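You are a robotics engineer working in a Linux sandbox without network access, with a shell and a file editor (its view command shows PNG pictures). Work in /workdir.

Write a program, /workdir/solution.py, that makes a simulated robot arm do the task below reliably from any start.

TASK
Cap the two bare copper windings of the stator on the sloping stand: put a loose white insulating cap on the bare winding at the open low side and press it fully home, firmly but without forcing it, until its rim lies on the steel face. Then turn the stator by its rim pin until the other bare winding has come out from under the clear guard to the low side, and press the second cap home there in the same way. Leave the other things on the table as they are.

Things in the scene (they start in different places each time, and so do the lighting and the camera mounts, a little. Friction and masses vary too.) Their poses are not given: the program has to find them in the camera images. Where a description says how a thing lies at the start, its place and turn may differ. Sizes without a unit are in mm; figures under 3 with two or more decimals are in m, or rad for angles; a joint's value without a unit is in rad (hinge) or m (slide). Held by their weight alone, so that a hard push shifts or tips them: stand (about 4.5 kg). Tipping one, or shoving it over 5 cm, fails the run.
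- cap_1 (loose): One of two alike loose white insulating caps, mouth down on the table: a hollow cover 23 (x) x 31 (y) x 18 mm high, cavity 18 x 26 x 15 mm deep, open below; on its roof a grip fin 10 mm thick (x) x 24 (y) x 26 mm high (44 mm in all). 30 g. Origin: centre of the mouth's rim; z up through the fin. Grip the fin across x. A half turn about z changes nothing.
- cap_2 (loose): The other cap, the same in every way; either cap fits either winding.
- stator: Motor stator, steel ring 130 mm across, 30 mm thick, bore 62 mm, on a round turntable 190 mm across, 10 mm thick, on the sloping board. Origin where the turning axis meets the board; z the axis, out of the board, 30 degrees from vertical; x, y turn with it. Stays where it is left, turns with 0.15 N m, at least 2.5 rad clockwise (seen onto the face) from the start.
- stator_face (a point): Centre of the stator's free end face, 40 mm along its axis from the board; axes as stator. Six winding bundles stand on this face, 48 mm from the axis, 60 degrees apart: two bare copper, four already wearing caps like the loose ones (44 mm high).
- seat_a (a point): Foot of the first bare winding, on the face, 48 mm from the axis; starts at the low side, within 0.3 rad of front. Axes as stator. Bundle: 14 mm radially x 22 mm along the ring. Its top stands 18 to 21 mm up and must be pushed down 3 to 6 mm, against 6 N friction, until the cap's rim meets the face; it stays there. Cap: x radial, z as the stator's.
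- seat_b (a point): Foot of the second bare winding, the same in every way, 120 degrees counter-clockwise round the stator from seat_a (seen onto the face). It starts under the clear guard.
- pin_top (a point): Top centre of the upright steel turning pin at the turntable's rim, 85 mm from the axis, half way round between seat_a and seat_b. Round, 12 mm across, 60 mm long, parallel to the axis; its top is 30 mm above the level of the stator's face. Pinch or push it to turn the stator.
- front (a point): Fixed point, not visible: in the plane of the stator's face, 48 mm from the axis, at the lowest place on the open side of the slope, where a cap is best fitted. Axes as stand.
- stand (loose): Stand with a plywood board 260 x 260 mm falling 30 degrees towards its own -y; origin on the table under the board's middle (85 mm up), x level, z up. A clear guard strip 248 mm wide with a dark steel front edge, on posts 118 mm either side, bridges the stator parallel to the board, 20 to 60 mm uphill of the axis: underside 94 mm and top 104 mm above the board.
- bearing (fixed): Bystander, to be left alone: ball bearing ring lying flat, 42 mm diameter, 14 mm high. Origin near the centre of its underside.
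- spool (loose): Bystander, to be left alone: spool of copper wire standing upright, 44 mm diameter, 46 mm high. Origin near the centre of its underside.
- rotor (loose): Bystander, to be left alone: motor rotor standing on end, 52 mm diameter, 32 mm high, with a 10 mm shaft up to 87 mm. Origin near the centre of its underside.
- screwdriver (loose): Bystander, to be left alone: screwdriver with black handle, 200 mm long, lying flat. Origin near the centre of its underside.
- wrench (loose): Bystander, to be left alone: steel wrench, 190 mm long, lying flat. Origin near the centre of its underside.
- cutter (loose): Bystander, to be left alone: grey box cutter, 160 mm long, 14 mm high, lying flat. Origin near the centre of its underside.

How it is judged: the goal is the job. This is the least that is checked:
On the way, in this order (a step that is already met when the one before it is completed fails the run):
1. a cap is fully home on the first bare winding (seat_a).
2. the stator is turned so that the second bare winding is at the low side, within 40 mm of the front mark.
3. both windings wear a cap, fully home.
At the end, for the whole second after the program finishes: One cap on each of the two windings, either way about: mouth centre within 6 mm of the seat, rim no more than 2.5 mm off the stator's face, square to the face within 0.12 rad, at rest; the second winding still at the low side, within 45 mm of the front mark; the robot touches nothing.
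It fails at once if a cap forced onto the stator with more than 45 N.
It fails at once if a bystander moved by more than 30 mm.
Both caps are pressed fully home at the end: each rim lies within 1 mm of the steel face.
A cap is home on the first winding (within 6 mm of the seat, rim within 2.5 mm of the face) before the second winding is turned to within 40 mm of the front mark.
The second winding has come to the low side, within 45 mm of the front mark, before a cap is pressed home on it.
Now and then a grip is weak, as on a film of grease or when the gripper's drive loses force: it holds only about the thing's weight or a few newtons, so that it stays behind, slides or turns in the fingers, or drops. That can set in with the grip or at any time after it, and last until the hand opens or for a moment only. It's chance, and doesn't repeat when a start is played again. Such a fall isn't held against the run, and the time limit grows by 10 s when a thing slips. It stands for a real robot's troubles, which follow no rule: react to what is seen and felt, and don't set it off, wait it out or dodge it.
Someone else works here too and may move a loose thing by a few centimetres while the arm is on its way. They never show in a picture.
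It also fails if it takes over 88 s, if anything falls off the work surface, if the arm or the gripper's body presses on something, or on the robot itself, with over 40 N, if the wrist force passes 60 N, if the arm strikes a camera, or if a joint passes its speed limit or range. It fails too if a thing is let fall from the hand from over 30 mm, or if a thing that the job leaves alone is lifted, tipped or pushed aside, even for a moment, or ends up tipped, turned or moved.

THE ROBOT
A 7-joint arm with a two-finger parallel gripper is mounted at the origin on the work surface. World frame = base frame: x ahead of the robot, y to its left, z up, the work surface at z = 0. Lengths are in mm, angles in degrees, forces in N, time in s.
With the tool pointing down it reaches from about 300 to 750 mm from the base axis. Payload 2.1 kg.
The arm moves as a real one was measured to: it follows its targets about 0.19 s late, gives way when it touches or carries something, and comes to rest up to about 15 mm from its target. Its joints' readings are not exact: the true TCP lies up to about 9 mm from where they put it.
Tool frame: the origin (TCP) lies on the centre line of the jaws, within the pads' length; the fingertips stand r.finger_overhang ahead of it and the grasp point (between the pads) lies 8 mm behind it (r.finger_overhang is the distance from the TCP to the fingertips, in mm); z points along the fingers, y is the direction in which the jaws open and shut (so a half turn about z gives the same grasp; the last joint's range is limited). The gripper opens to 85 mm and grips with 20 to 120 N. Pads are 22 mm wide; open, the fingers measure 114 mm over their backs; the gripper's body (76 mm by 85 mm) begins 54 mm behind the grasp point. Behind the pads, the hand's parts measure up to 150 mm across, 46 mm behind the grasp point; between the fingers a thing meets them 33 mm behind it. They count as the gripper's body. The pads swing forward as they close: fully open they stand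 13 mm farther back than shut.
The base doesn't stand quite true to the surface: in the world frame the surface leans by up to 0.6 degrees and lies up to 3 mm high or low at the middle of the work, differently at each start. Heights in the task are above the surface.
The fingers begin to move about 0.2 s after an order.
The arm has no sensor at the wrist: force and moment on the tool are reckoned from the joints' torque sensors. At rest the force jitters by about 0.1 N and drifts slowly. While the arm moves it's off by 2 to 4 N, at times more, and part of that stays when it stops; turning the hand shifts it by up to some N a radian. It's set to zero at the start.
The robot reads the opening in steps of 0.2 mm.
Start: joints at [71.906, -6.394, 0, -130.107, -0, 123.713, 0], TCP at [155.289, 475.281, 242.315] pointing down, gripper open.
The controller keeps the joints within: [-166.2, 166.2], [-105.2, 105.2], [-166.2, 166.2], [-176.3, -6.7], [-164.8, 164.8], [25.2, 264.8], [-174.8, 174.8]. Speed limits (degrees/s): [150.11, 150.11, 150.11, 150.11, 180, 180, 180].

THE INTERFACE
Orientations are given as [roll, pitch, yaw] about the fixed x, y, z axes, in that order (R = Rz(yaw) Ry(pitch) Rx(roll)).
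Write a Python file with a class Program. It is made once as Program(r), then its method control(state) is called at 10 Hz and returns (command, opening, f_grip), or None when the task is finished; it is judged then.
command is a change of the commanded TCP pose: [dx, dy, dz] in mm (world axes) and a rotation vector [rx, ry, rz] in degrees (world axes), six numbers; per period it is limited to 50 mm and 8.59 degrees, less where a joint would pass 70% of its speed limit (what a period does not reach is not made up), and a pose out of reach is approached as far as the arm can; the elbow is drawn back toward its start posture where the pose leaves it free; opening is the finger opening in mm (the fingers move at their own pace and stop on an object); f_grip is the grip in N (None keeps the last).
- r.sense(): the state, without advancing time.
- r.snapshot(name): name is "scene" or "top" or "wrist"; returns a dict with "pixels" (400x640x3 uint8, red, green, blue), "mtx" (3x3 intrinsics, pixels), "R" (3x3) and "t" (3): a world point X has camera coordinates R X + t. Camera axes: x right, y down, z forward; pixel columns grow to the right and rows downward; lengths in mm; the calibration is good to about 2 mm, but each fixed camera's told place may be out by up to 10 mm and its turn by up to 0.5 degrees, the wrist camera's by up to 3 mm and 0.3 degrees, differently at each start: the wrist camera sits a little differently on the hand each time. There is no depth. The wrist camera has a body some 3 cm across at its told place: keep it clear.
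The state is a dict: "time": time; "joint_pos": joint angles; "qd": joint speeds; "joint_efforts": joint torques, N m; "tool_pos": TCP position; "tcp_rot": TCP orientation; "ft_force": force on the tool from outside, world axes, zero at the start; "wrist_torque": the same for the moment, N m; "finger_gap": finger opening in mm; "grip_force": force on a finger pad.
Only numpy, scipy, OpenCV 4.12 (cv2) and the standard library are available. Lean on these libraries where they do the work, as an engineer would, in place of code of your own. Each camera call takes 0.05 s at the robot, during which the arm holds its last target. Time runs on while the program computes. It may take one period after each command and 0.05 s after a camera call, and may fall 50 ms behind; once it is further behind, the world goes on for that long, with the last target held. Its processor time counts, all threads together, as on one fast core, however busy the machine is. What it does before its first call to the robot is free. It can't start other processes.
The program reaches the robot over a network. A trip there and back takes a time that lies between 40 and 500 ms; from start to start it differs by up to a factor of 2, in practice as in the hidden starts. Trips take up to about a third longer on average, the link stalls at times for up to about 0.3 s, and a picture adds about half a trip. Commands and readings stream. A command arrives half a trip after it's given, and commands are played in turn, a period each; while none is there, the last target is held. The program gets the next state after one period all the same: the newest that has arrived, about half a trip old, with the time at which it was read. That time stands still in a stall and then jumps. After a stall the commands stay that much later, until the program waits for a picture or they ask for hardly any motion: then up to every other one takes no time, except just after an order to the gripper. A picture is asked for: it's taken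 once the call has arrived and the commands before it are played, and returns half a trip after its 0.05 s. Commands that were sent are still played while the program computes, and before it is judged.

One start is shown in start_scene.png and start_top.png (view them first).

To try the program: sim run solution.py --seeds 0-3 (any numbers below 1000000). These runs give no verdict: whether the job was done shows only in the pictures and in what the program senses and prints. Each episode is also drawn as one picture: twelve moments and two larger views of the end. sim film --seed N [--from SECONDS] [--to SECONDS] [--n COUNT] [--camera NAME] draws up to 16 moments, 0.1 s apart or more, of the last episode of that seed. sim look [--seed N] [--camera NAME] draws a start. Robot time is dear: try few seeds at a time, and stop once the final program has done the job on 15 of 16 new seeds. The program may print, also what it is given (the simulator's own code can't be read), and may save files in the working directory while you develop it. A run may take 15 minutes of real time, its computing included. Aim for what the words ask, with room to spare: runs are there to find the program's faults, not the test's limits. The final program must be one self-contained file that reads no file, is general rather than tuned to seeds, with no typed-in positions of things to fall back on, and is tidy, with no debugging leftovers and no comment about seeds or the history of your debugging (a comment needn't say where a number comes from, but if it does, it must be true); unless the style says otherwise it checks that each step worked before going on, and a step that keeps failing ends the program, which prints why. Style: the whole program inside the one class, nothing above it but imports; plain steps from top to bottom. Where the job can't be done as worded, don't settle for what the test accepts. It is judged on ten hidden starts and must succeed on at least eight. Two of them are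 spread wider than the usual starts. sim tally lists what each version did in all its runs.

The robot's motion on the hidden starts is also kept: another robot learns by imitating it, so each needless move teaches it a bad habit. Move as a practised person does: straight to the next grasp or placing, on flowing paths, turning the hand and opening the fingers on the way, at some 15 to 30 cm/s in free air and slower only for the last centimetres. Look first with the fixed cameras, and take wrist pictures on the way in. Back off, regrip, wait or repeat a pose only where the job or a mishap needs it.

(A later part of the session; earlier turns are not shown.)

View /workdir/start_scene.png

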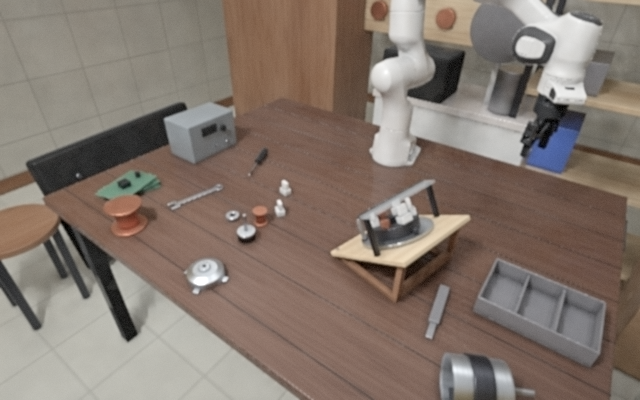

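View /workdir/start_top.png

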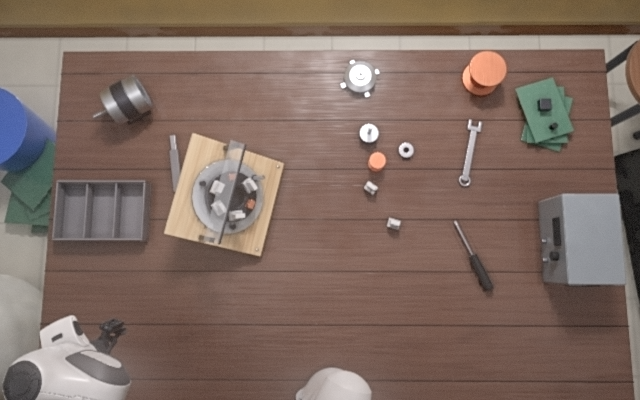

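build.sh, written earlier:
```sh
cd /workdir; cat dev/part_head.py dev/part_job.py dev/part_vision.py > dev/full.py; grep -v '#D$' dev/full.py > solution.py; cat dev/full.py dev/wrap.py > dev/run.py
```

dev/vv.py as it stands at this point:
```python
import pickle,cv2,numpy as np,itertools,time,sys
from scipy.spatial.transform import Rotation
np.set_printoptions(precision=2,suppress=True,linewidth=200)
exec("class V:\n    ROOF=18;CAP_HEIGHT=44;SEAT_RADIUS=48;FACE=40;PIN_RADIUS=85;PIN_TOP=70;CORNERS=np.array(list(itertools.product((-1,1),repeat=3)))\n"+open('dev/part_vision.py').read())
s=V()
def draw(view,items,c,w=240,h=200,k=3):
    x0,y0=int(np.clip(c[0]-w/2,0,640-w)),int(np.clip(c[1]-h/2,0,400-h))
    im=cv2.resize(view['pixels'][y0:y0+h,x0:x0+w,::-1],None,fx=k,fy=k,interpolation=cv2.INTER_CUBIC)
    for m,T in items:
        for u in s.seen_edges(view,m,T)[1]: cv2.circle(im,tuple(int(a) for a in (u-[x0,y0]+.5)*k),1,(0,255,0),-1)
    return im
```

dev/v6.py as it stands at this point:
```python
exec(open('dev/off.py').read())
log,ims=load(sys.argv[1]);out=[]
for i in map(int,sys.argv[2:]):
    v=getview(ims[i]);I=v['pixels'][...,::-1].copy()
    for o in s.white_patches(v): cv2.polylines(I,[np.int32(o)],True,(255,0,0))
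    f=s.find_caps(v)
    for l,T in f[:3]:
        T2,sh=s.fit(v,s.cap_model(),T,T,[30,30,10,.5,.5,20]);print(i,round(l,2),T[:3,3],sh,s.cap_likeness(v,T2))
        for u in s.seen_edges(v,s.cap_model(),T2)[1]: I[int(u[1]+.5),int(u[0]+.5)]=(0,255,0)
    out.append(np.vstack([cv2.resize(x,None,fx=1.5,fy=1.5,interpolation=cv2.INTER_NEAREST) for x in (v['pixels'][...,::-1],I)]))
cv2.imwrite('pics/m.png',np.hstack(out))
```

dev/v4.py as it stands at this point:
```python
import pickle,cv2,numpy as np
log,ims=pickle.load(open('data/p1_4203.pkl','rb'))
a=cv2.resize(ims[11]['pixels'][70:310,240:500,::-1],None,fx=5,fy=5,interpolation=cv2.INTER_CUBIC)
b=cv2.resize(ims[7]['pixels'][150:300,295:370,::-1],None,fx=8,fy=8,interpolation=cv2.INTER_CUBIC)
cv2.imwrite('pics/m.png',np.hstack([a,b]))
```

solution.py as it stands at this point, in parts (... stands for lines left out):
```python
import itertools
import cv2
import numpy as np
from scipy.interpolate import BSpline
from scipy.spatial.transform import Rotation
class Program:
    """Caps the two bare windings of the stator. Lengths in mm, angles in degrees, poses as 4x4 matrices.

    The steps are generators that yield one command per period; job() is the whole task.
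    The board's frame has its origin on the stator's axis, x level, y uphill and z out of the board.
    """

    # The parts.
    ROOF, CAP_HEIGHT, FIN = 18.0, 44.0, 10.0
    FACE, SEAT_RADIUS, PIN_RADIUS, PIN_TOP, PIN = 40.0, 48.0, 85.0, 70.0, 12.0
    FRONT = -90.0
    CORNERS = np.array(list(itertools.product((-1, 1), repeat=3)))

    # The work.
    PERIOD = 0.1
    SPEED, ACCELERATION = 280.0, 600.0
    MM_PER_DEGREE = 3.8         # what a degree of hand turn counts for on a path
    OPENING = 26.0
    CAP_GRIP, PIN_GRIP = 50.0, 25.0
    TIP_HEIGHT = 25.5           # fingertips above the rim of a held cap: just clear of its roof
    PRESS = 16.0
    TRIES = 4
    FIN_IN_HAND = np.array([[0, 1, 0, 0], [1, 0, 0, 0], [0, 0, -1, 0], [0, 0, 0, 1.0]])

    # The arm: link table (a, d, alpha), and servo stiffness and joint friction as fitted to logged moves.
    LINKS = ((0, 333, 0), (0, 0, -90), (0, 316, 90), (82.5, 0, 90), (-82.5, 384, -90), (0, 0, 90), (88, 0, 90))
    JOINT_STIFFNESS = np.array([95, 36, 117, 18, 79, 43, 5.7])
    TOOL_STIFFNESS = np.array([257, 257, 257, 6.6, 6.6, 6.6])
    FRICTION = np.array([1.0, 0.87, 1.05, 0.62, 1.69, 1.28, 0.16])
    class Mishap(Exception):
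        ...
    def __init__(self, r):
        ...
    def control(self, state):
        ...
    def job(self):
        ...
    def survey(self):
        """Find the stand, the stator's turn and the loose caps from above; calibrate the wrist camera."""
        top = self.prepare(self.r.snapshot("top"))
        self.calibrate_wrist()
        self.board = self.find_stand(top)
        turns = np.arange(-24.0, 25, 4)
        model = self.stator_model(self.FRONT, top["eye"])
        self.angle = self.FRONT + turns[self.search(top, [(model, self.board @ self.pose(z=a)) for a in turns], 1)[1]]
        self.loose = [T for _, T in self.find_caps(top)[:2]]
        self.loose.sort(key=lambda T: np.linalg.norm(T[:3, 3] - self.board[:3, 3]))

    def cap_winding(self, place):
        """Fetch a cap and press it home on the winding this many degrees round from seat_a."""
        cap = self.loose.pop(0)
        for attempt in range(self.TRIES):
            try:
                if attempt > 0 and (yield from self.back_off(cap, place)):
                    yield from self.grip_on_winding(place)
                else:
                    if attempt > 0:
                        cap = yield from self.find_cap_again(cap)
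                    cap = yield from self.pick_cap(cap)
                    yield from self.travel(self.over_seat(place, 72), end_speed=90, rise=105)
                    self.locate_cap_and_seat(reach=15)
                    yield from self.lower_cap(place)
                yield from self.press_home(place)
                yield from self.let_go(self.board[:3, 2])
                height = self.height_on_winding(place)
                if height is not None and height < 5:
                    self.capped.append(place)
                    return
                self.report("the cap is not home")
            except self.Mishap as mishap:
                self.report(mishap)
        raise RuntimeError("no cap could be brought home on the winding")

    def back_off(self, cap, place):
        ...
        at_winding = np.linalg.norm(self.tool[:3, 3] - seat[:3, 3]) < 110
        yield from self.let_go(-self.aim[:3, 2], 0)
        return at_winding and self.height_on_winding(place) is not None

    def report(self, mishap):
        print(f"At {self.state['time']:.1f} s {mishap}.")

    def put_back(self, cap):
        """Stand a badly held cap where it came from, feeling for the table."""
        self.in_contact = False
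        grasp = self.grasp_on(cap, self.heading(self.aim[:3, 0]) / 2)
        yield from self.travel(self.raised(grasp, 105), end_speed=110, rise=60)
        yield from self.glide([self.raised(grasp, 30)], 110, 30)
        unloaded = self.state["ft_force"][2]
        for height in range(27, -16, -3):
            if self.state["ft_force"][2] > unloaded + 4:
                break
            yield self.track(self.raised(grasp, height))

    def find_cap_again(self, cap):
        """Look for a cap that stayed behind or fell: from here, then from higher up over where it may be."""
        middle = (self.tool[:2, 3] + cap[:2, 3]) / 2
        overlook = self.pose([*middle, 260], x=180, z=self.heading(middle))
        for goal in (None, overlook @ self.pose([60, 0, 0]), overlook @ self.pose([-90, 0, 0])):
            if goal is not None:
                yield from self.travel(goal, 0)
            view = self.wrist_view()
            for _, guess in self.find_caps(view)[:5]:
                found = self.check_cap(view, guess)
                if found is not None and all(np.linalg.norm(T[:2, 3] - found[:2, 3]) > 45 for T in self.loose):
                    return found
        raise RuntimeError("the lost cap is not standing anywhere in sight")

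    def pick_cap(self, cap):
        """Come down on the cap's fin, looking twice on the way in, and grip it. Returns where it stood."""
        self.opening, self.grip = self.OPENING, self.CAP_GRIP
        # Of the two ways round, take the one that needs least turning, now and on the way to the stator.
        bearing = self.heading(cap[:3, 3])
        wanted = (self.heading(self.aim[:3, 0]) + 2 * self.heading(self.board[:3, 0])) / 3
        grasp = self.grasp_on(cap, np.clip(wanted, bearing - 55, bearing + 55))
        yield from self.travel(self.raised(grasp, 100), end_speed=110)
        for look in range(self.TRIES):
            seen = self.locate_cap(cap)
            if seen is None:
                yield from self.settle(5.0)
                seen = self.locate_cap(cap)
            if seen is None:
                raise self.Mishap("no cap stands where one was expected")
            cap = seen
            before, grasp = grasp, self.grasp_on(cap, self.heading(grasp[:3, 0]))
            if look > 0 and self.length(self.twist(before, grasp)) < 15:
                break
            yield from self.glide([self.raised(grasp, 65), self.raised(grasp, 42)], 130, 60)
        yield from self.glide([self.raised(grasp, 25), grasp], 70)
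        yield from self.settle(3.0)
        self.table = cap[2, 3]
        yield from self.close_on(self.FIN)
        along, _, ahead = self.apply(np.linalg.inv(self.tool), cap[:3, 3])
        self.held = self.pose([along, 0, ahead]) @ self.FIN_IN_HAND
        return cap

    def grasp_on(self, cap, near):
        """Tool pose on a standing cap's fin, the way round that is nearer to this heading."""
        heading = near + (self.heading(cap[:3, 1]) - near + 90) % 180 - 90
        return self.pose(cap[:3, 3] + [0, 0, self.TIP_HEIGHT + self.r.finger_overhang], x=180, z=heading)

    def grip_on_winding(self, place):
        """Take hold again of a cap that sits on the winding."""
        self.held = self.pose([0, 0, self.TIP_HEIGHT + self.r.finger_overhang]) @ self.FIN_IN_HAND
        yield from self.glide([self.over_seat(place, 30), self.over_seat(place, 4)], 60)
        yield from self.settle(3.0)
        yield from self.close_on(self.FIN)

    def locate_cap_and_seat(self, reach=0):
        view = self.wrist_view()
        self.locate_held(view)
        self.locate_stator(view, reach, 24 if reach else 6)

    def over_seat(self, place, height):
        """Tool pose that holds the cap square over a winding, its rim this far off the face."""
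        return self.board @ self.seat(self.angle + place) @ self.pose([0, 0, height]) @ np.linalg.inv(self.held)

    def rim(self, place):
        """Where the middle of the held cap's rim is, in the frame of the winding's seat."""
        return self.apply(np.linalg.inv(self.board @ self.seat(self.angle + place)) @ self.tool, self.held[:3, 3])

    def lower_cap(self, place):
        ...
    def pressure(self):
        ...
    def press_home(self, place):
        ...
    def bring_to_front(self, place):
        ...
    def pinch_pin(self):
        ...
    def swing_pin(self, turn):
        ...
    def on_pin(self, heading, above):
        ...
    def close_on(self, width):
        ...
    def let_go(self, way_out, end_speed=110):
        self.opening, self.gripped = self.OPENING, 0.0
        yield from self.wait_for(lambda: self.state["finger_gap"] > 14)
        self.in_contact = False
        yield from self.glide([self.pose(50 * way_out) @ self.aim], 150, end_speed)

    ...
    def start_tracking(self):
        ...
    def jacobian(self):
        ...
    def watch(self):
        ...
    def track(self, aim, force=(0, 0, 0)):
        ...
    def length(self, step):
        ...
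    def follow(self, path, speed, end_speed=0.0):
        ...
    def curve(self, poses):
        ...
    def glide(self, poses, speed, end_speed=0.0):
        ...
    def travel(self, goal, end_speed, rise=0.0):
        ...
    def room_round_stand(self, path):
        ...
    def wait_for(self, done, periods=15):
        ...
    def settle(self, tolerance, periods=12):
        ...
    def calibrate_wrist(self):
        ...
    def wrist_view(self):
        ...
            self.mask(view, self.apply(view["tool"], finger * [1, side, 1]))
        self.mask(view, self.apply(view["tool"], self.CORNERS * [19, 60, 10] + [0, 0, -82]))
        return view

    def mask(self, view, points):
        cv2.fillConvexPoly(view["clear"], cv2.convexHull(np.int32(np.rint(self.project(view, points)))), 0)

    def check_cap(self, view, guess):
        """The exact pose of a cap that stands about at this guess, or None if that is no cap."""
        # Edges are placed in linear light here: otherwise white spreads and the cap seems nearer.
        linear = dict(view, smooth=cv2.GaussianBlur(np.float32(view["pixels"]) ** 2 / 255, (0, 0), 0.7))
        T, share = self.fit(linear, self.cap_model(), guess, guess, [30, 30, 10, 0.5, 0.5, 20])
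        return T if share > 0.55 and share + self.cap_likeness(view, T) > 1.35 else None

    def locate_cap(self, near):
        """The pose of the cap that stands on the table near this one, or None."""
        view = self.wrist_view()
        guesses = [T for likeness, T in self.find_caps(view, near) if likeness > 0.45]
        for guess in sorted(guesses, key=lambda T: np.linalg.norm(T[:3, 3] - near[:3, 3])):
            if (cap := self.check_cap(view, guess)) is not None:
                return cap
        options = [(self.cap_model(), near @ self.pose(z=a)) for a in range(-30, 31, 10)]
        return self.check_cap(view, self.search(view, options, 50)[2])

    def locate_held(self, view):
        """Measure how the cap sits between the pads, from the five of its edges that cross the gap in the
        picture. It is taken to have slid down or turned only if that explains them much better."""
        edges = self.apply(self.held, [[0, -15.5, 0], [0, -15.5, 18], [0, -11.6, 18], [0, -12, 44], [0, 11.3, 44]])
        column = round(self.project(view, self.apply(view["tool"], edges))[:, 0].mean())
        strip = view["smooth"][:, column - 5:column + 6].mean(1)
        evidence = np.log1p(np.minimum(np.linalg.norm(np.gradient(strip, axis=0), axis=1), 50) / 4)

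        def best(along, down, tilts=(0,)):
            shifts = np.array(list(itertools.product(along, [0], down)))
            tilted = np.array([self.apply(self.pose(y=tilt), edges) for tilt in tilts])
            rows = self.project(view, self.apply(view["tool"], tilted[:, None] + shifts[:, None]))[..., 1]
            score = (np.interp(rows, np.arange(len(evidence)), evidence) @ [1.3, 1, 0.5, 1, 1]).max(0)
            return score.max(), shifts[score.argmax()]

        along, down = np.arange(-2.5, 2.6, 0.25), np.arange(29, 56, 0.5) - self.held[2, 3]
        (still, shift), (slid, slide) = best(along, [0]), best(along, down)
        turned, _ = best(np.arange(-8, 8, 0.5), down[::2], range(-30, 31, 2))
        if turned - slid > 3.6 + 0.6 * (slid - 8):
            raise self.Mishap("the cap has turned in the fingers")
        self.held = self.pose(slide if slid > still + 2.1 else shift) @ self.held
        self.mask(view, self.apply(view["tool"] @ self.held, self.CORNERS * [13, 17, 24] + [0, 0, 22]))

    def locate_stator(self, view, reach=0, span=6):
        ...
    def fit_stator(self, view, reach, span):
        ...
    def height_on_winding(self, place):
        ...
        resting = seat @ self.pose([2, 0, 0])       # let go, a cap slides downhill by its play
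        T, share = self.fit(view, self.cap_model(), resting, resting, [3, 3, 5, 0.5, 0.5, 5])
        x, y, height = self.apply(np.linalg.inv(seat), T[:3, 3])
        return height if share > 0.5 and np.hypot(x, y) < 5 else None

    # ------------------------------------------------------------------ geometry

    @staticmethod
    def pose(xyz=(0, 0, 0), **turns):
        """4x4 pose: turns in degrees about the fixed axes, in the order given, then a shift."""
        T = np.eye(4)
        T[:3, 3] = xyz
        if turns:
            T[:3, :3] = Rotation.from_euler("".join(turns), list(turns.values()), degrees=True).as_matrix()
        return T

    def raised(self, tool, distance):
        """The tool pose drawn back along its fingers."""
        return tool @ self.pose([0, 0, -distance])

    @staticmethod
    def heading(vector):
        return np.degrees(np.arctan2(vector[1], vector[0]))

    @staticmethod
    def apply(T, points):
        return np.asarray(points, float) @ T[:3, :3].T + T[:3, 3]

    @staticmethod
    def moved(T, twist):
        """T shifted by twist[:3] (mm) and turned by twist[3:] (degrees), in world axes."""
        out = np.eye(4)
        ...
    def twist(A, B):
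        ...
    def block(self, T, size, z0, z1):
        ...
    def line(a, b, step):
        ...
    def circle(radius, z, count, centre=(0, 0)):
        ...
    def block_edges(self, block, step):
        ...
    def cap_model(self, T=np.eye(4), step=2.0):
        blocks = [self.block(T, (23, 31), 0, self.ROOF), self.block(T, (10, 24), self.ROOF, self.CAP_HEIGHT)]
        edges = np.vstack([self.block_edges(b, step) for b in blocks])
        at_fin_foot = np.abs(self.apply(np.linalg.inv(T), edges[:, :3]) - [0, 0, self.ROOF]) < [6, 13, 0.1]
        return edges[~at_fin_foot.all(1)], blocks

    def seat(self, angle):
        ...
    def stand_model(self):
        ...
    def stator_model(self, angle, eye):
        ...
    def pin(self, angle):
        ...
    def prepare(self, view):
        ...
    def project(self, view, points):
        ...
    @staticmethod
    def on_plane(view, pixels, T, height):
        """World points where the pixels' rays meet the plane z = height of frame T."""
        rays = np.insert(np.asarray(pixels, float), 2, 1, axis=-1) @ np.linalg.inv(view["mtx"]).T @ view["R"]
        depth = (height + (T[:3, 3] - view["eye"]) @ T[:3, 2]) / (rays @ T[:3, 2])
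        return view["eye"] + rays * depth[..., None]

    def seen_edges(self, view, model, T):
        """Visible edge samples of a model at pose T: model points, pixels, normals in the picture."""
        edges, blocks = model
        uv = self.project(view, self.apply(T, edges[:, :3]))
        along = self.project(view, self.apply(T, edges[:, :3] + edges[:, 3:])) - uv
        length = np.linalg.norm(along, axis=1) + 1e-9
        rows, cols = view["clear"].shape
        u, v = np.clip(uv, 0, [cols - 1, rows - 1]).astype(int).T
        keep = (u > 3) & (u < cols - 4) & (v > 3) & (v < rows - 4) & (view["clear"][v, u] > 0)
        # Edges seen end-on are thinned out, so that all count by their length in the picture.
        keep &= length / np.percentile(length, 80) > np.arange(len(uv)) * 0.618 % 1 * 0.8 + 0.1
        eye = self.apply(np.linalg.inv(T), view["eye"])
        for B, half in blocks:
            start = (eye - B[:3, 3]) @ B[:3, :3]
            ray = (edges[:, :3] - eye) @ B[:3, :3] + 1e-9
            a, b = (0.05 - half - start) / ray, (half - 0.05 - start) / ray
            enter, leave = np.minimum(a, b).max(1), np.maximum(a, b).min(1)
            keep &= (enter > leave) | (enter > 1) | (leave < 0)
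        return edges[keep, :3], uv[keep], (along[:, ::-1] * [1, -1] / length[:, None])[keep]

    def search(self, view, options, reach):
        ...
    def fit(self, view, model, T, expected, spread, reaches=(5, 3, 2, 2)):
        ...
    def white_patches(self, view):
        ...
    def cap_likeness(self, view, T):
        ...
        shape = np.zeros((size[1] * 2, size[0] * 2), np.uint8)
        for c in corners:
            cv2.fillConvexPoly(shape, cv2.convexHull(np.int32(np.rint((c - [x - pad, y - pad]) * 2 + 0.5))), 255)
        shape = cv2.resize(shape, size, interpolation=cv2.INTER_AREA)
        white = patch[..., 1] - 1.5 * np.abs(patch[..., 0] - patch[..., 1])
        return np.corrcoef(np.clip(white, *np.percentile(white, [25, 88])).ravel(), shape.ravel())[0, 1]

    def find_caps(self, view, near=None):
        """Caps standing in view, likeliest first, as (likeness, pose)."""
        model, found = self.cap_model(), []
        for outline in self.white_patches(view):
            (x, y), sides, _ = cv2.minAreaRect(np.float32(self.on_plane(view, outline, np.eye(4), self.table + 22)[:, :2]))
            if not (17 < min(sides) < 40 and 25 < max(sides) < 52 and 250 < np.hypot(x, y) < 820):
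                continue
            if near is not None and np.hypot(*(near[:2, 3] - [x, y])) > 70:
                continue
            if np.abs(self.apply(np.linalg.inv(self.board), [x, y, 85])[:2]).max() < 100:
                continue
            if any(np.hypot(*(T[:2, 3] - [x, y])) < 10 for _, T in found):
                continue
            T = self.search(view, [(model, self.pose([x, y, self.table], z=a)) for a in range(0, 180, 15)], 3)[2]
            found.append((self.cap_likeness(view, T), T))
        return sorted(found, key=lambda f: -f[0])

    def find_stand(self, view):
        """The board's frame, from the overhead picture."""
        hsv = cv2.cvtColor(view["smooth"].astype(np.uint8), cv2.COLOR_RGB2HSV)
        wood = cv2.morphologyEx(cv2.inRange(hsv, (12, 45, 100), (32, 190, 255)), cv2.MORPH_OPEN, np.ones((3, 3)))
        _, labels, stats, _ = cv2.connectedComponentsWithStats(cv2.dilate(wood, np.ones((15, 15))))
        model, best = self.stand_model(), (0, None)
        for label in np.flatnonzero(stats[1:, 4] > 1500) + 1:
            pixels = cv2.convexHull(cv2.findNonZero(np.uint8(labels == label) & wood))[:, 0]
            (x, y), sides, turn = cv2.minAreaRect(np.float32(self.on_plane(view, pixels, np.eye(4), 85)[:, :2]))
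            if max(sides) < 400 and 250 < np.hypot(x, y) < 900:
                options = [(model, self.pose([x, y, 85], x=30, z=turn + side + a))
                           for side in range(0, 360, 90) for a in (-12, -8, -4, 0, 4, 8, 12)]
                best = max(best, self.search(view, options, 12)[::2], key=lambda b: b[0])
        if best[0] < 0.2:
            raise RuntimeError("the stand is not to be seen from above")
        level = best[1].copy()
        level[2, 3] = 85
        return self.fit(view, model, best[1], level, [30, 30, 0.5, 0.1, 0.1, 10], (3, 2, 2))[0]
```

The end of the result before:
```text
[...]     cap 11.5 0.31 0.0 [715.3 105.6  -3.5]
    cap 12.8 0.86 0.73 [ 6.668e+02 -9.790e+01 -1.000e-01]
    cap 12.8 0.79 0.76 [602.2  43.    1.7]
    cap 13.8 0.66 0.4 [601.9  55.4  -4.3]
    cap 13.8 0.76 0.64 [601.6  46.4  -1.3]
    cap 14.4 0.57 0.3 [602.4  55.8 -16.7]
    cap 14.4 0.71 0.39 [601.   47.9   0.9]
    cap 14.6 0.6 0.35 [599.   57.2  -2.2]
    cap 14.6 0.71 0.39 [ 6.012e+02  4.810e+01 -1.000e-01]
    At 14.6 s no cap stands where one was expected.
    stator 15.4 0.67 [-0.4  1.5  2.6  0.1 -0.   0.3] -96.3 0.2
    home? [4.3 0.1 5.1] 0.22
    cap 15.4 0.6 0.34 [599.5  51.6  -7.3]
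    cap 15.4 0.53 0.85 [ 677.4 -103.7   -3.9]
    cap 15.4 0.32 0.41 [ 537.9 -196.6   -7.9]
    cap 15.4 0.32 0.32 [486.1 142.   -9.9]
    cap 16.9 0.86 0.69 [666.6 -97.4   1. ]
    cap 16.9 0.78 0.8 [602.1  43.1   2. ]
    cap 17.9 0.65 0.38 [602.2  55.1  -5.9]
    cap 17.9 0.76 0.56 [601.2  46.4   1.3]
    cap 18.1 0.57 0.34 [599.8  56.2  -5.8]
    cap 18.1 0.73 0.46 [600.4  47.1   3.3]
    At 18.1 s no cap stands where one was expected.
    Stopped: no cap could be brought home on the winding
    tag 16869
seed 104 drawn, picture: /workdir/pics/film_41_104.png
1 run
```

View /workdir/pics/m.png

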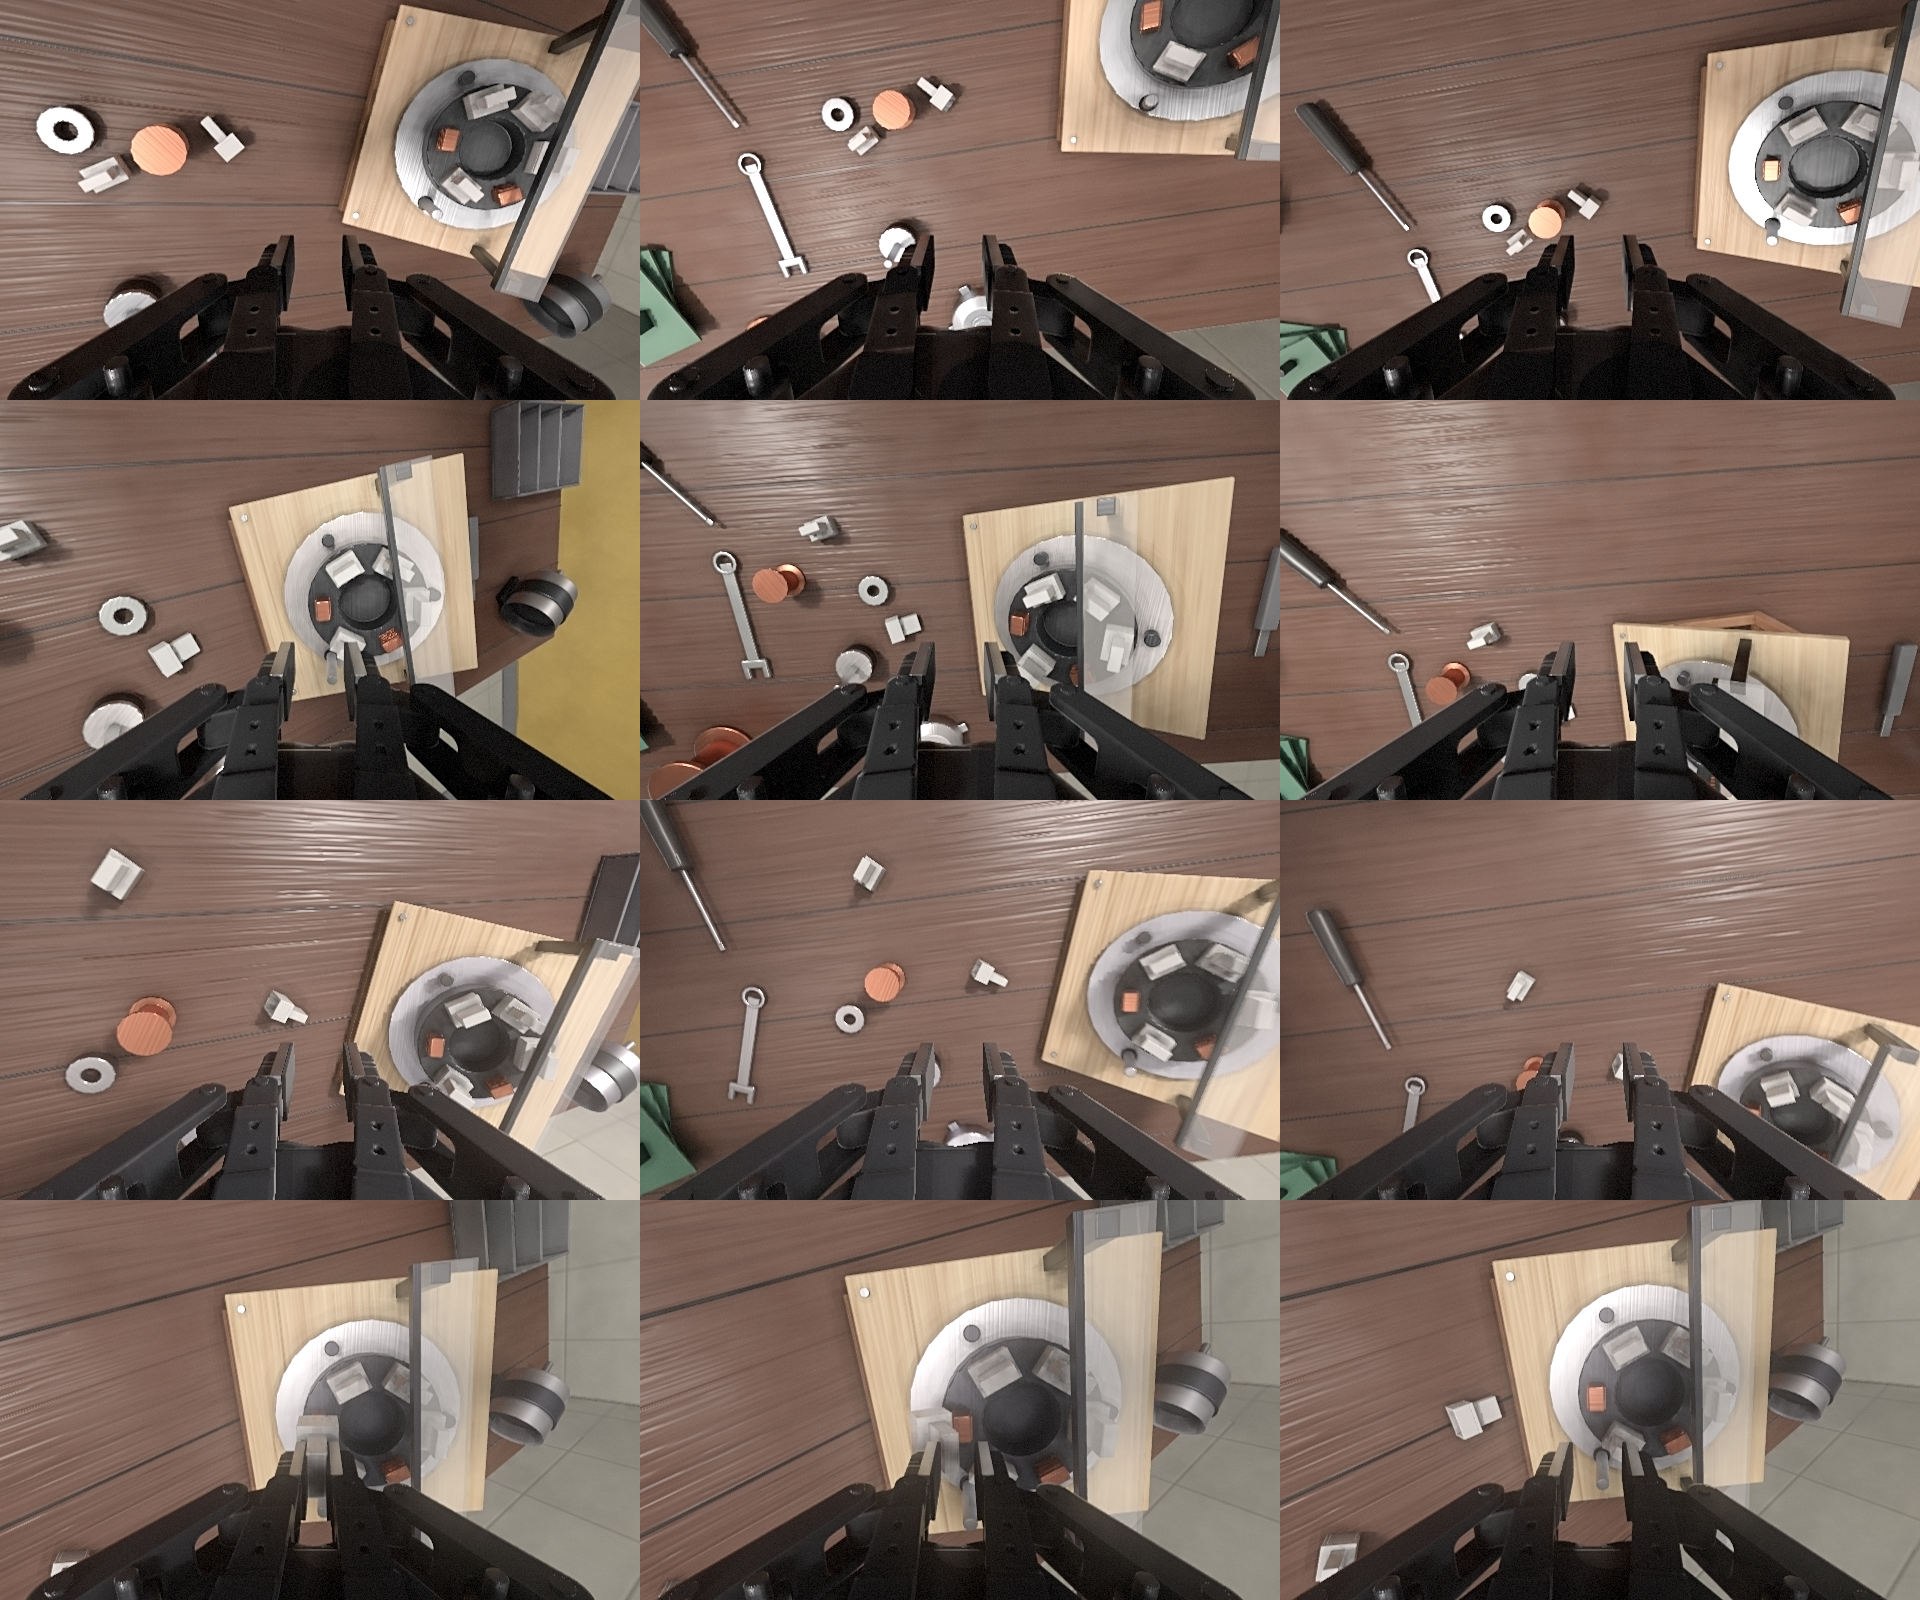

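```bash
cd /workdir; for t in 5749 92924 84262 16869; do cp data/r_$t.pkl keep/drop_$t.pkl; done; python3 - <<'E'
s=open('dev/part_job.py').read()
def rep(a,b,new):
    global s
    i=s.index(a);j=s.index(b,i) if b else len(s);s=s[:i]+new+s[j:]
s=s.replace('''        top = self.prepare(self.r.snapshot("top"))''','''        top = self.top = self.prepare(self.r.snapshot("top"))''')
s=s.replace('''        self.loose = [T for _, T in self.find_caps(top)[:2]]
''','''        self.loose = [T for _, T in self.find_caps(top)[:2]]
        if len(self.loose) < 2:
            raise RuntimeError("two loose caps are not to be seen from above")
''')
s=s.replace('''                    cap = yield from self.pick_cap(cap)
''','''                    if not self.stands(cap):
                        cap = yield from self.stand_up(cap)
                    cap = yield from self.pick_cap(cap)
''')
rep("    def put_back","    def pick_cap",'''    def put_back(self, cap):
        """Put a badly held cap down where it came from."""
        self.in_contact = False
        grasp = self.grasp_on(cap, self.heading(self.aim[:3, 0]) / 2)
        yield from self.travel(self.raised(grasp, 105), end_speed=110, rise=60)
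        yield from self.touch_down(grasp, 25)

    def touch_down(self, goal, height=10):
        """Come down to this height above the goal, then on slowly until the table is felt."""
        yield from self.glide([self.pose([0, 0, height + 25]) @ goal, self.pose([0, 0, height]) @ goal], 220, 30)
        unloaded = self.state["ft_force"][2]
        for z in np.arange(height, -18, -2.5):
            if self.state["ft_force"][2] > unloaded + 3:
                break
            yield self.track(self.pose([0, 0, z]) @ goal)
        yield self.track(self.pose([0, 0, self.tool[2, 3] - self.aim[2, 3]]) @ self.aim)

    def find_cap_again(self, cap):
        """Look for a cap that stayed behind or fell: from here, then from higher up over where it may be."""
        middle = (self.tool[:2, 3] + cap[:2, 3]) / 2
        overlook = self.pose([*middle, 230], x=180, z=self.heading(middle))
        for offset in (None, 30, 130, -90):
            if offset is not None:
                yield from self.travel(overlook @ self.pose([offset, 0, 0]), 0)
            view = self.wrist_view()
            guesses = [T for likeness, T in self.find_caps(view, rests=self.RESTS) if likeness > 0.45
                       and all(np.linalg.norm(T[:2, 3] - other[:2, 3]) > 45 for other in self.loose)]
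            merit, found = max([self.check_cap(view, T) for T in guesses[:9]] + [(0, None)], key=lambda c: c[0])
            if merit > 1.4:
                return found
        raise RuntimeError("the lost cap is nowhere to be seen on the table")

    def stand_up(self, cap):
        """Take a fallen cap to a clear spot, regrip it there with the hand leaning over its fin, and tip it up."""
        cap = yield from self.pick_cap(cap)
        width, tilt = self.gripped, np.degrees(np.arccos(cap[2, 2]))
        fin_side = np.sign(cap[:3, 2] @ self.aim[:3, 0])
        spot = self.clear_spot()
        across = 90 * np.sign(self.heading(self.aim[:3, 0]) - self.heading(self.aim[:3, 3]))
        laid = self.pose([*spot, self.aim[2, 3]], x=180, z=self.heading(spot) + across)
        cap = laid @ np.linalg.inv(self.aim) @ cap
        yield from self.travel(self.raised(laid, 110), end_speed=110, rise=120)
        yield from self.touch_down(laid)
        self.opening, self.gripped = width + self.PLAY, 0.0
        yield from self.wait_for(lambda: self.state["finger_gap"] > width + 5)
        leaning = self.pose([0, 0, self.aim[2, 3] - laid[2, 3] + 1]) @ laid @ self.pose(y=-fin_side * 48)
        yield from self.glide([leaning], 200)
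        yield from self.settle(3.0)
        yield from self.close_on(width)
        tipped = leaning @ self.pose(y=fin_side * tilt)
        yield from self.glide([self.pose([0, 0, 50]) @ leaning, self.pose([0, 0, 45]) @ tipped], self.SPEED, 60)
        yield from self.touch_down(tipped)
        yield from self.let_go(np.array([0, 0, 1.0]), 70)
        cap = tipped @ np.linalg.inv(leaning) @ cap
        return self.pose([*cap[:2, 3], self.table], z=self.heading(cap[:3, 0]))

    def clear_spot(self):
        """A place on the table, in easy reach, where the hand has room to lean to either side."""
        picture = np.uint8(self.top["smooth"])
        things = cv2.morphologyEx(cv2.absdiff(picture, cv2.medianBlur(picture, 61)).max(2), cv2.MORPH_OPEN,
                                  np.ones((3, 3))) > 30
        self_free = np.uint8(~things)
        outline = self.apply(self.board, self.CORNERS * [130, 130, 0])
        cv2.fillConvexPoly(self_free, cv2.convexHull(np.int32(self.project(self.top, outline))), 0)
        room = cv2.distanceTransform(self_free, cv2.DIST_L2, 3) * self.top["eye"][2] / self.top["mtx"][0, 0]
        best = (-np.inf, None)
        for bearing, reach in itertools.product(range(-60, 61, 5), range(340, 561, 20)):
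            strip = self.apply(self.pose(z=bearing), [[reach, y, 0] for y in range(-160, 161, 40)])
            u, v = np.clip(self.project(self.top, strip), 0, np.array(room.shape[::-1]) - 1).astype(int).T
            worth = min(room[v, u].min(), 90) - 0.03 * np.linalg.norm(strip[4] - self.aim[:3, 3])
            best = max(best, (worth, strip[4, :2]), key=lambda b: b[0])
        return best[1]

'''.replace("self_free","free"))
s=s.replace('''        self.opening, self.grip = self.OPENING, self.CAP_GRIP
''','''        width = self.FIN if self.stands(cap) else self.BODY[int(abs(cap[2, 0]) > 0.7)]
        self.opening, self.grip = width + self.PLAY, self.CAP_GRIP
''')
s=s.replace('''        self.table = cap[2, 3]
        yield from self.close_on(self.FIN)
''','''        self.table = self.lowest(cap)
        yield from self.close_on(width)
''')
s=s.replace("Come down on the cap's fin, looking","Come down on the cap, looking").replace("Returns where it stood","Returns where it was")
rep("    def grasp_on","    def grip_on_winding",'''    def grasp_on(self, cap, near):
        """Tool pose on a standing cap's fin or a fallen cap's body, the way round that is nearer to this heading."""
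        if self.stands(cap):
            place, along = cap[:3, 3] + [0, 0, self.TIP_HEIGHT + self.r.finger_overhang], cap[:3, 1]
        else:
            place, along = [*self.apply(cap, [0, 0, 22])[:2], self.lowest(cap) + 21], cap[:3, 2]
        return self.pose(place, x=180, z=near + (self.heading(along) - near + 90) % 180 - 90)

    @staticmethod
    def stands(cap):
        return cap[2, 2] > 0.7

    def lowest(self, cap):
        return self.apply(cap, (self.CORNERS + [0, 0, 1]) * [*self.BODY, self.ROOF] / 2)[:, 2].min()

''')
s=s.replace('''        self.opening, self.gripped = self.OPENING, 0.0
        yield from self.wait_for(lambda: self.state["finger_gap"] > 14)''','''        self.opening, self.gripped = max(self.opening, max(self.gripped, self.FIN) + self.PLAY), 0.0
        yield from self.wait_for(lambda: self.state["finger_gap"] > self.opening - 12)''')
rep("    def check_cap","    def locate_held",'''    def check_cap(self, view, guess):
        """Fit a cap at about this guess. Returns a merit, up to 2 and over 1.35 for a real cap, and the pose."""
        # Edges are placed in linear light here: otherwise white spreads and the cap seems nearer.
        linear = dict(view, smooth=cv2.GaussianBlur(np.float32(view["pixels"]) ** 2 / 255, (0, 0), 0.7))
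        spread = [30, 30, 10, 0.5, 0.5, 20] if self.stands(guess) else [5, 5, 5, 3, 3, 1]
        T, share = self.fit(linear, self.cap_model(), guess, guess, spread)
        print("cap %.1f" % self.state["time"], round(self.cap_likeness(view, T), 2), round(share, 2), T[:3, 3].round(1), T[2, :3].round(2))  #D
        return share + self.cap_likeness(view, T), T

    def locate_cap(self, near):
        """The pose of the cap that is on the table near this one, or None."""
        view = self.wrist_view()
        guesses = [T for likeness, T in self.find_caps(view, near) if likeness > 0.45] if self.stands(near) else []
        for guess in sorted(guesses, key=lambda T: np.linalg.norm(T[:3, 3] - near[:3, 3])):
            merit, cap = self.check_cap(view, guess)
            if merit > 1.35:
                return cap
        options = [(self.cap_model(), self.moved(near, np.r_[0, 0, 0, 0, 0, a])) for a in range(-30, 31, 10)]
        merit, cap = self.check_cap(view, self.search(view, options, 50)[2])
        return cap if merit > 1.35 else None

''')
open('dev/part_job.py','w').write(s)
s=open('dev/part_vision.py').read()
rep("    def find_caps","    def find_stand",'''    def find_caps(self, view, near=None, rests=RESTS[:1]):
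        """Guesses at caps on the table, resting in one of these ways, likeliest first, as (likeness, pose)."""
        model, spots, found = self.cap_model(), [], []
        for outline in self.white_patches(view):
            spot, sides, _ = cv2.minAreaRect(np.float32(self.on_plane(view, outline, self.table + 20)[:, :2]))
            spot = np.array(spot)
            if not (17 < min(sides) < 42 and 25 < max(sides) < 58 and 250 < np.linalg.norm(spot) < 820):
                continue
            if near is not None and np.linalg.norm(near[:2, 3] - spot) > 70:
                continue
            on_stand = np.abs(self.apply(np.linalg.inv(self.board), [*spot, 85])[:2]).max() < 100
            if on_stand or any(np.linalg.norm(other - spot) < 6 for other in spots):
                continue
            spots.append(spot)
            for turn, height in rests:
                rest = self.pose([0, 0, self.table + height], **turn) @ self.pose([0, 0, -self.ROOF])
                headings = range(0, 180 if self.stands(rest) else 360, 15)
                T = self.search(view, [(model, self.pose([*spot, 0], z=a) @ rest) for a in headings],
                                3 if self.stands(rest) else 7)[2]
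                found.append((self.cap_likeness(view, T), T))
        return sorted(found, key=lambda f: -f[0])

''')
rep("    @staticmethod\n    def on_plane","    def seen_edges",'''    @staticmethod
    def on_plane(view, pixels, height):
        """World points where the pixels' rays meet the level plane at this height."""
        rays = np.insert(np.float64(pixels), 2, 1, axis=1) @ np.linalg.inv(view["mtx"]).T @ view["R"]
        return view["eye"] + rays * (height - view["eye"][2]) / rays[:, 2:]

''')
s=s.replace("self.on_plane(view, pixels, np.eye(4), 85)","self.on_plane(view, pixels, 85)").replace("self.block(T, (23, 31), 0","self.block(T, self.BODY, 0")
open('dev/part_vision.py','w').write(s)
s=open('dev/part_job.py').read()
s=s.replace('''        self.loose = [T for _, T in self.find_caps(top)[:2]]
''','''        self.loose = []
        for _, cap in self.find_caps(top):
            if len(self.loose) < 2 and all(np.linalg.norm(cap[:3, 3] - T[:3, 3]) > 25 for T in self.loose):
                self.loose.append(cap)
''')
open('dev/part_job.py','w').write(s)
s=open('dev/part_head.py').read()
s=s.replace("    ROOF, CAP_HEIGHT, FIN = 18.0, 44.0, 10.0\n","""    BODY, ROOF, CAP_HEIGHT, FIN = (23.0, 31.0), 18.0, 44.0, 10.0
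    # How a cap can rest (upright, on its end, on its side): its turn and the height of its roof's middle.
    RESTS = (({}, 18.0), ({"x": 97}, 15.4), ({"y": 102}, 11.3))
""").replace("    OPENING = 26.0\n","    PLAY = 16.0                 # how much wider than a thing the fingers open\n").replace("TRIES = 4","TRIES = 5")
open('dev/part_head.py','w').write(s)
E
sh dev/build.sh; grep -n OPENING solution.py; cat > dev/tv9.py <<'E'
exec(open('dev/off.py').read())
import io,contextlib,time
out=[]
for tag,ii in ((5749,(4,5,6)),(92924,(4,5,6)),(84262,(4,5,6)),(16869,(6,7,8))):
  log,ims=pickle.load(open('keep/drop_%d.pkl'%tag,'rb'));row=[]
  for i in ii:
    v=getview(ims[i]);t=time.process_time();G=[T for l,T in s.find_caps(v,rests=s.RESTS) if l>.45][:9]
    with contextlib.redirect_stdout(io.StringIO()): C=sorted([s.check_cap(v,T) for T in G],key=lambda c:-c[0])
    print(tag,i,'%.2f'%(time.process_time()-t),*['%.2f %s %s %.0f|'%(m,T[:2,3].round(),T[2,:3],s.lowest(T)) for m,T in C[:4]])
    I=v['pixels'][...,::-1].copy()
    for m,T in C[:2]:
      if m>1.35:
        for u in s.seen_edges(v,s.cap_model(),T)[1]: I[int(u[1]+.5),int(u[0]+.5)]=(0,255,0)
    row.append(I[:300])
  s.top=s.prepare(ims[0]);s.aim=s.pose([550,-100,20]);print('spot',s.clear_spot())
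  out.append(np.hstack(row))
cv2.imwrite('pics/m.png',np.vstack(out))
E
OMP_NUM_THREADS=1 python3 dev/tv9.py
```

View /workdir/pics/m.png

```text
5749 4 0.41 1.96 [538. -91.] [ 0.   1.  -0.1] -4| 1.43 [ 567. -209.] [ 0. -0.  1.] -9| 1.12 [ 525. -103.] [-0. -0.  1.] 8| 1.04 [ 561. -200.] [ 0.   1.  -0.1] -4|
5749 5 0.22 1.88 [540. -93.] [ 0.   1.  -0.1] -3| 1.32 [ 527. -106.] [0. 0. 1.] 3| 1.25 [ 568. -211.] [ 0. -0.  1.] -7| 1.24 [ 698. -195.] [ 0.   1.  -0.1] -3|
5749 6 0.37 1.66 [540. -90.] [ 0.   1.  -0.1] -4| 1.10 [ 531. -103.] [ 0. -0.  1.] -4| 0.97 [630. 267.] [-1.   0.  -0.2] -3| 0.97 [ 535. -231.] [-0.  0.  1.] -9|
spot [ 380.6 -177.5]
92924 4 0.42 1.62 [ 664. -141.] [-1.  -0.  -0.2] -1| 1.57 [ 664. -141.] [-1.  -0.  -0.2] -0| 1.34 [ 666. -138.] [-0.   1.  -0.1] -3| 1.18 [ 659. -141.] [-0.   1.  -0.1] -3|
92924 5 0.29 1.81 [ 669. -139.] [-1.  -0.  -0.2] -2| 1.81 [ 668. -139.] [-1.  -0.  -0.2] -1| 1.46 [ 666. -141.] [-0.   1.  -0.2] -9| 1.21 [ 613. -153.] [-0. -0.  1.] -4|
92924 6 0.19 1.67 [ 525. -210.] [ 0. -0.  1.] -7| 1.21 [ 515. -191.] [-0.   1.  -0.1] -5| 1.09 [ 517. -187.] [-1.   0.  -0.2] -5|
spot [334.8 -59. ]
84262 4 0.34 1.89 [559. -46.] [-0.   1.  -0.1] -7| 1.74 [ 425. -165.] [-0. -0.  1.] -2| 1.30 [561. -47.] [-1.   0.  -0.2] -5| 1.01 [ 412. -150.] [ 0.   1.  -0.1] -6|
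84262 5 0.21 1.82 [560. -48.] [-0.   1.  -0.1] -5| 1.81 [ 426. -166.] [-0.  0.  1.] -4| 1.31 [562. -49.] [-1.  -0.  -0.2] -4| 1.26 [ 418. -152.] [-0.  1. -0.] -0|
84262 6 0.08 1.89 [ 427. -164.] [-0. -0.  1.] -3| 1.38 [ 446. -182.] [-1.   0.  -0.2] -4| 1.25 [ 409. -145.] [-0.   1.  -0.1] -4|
spot [328.4 -88. ]
16869 6 0.33 1.80 [599.  36.] [-1.  -0.  -0.2] -5| 1.79 [599.  36.] [-1.  -0.  -0.2] -5| 1.28 [598.  79.] [-0.   1.  -0.1] -5| 1.20 [600.  45.] [0. 0. 1.] -2|
16869 7 0.32 1.80 [599.  36.] [-1.  -0.  -0.2] -5| 1.79 [599.  36.] [-1.  -0.  -0.2] -4| 1.26 [598.  79.] [-0.   1.  -0.1] -5| 1.20 [600.  45.] [0. 0. 1.] -1|
16869 8 0.23 1.89 [602.  35.] [-1.  -0.  -0.2] -5| 1.55 [667. -98.] [-0. -0.  1.] -1| 1.45 [603.  44.] [ 0. -0.  1.] -5| 1.31 [597.  35.] [-0.   1.  -0.2] -6|
spot [367.1 -98.4]
```

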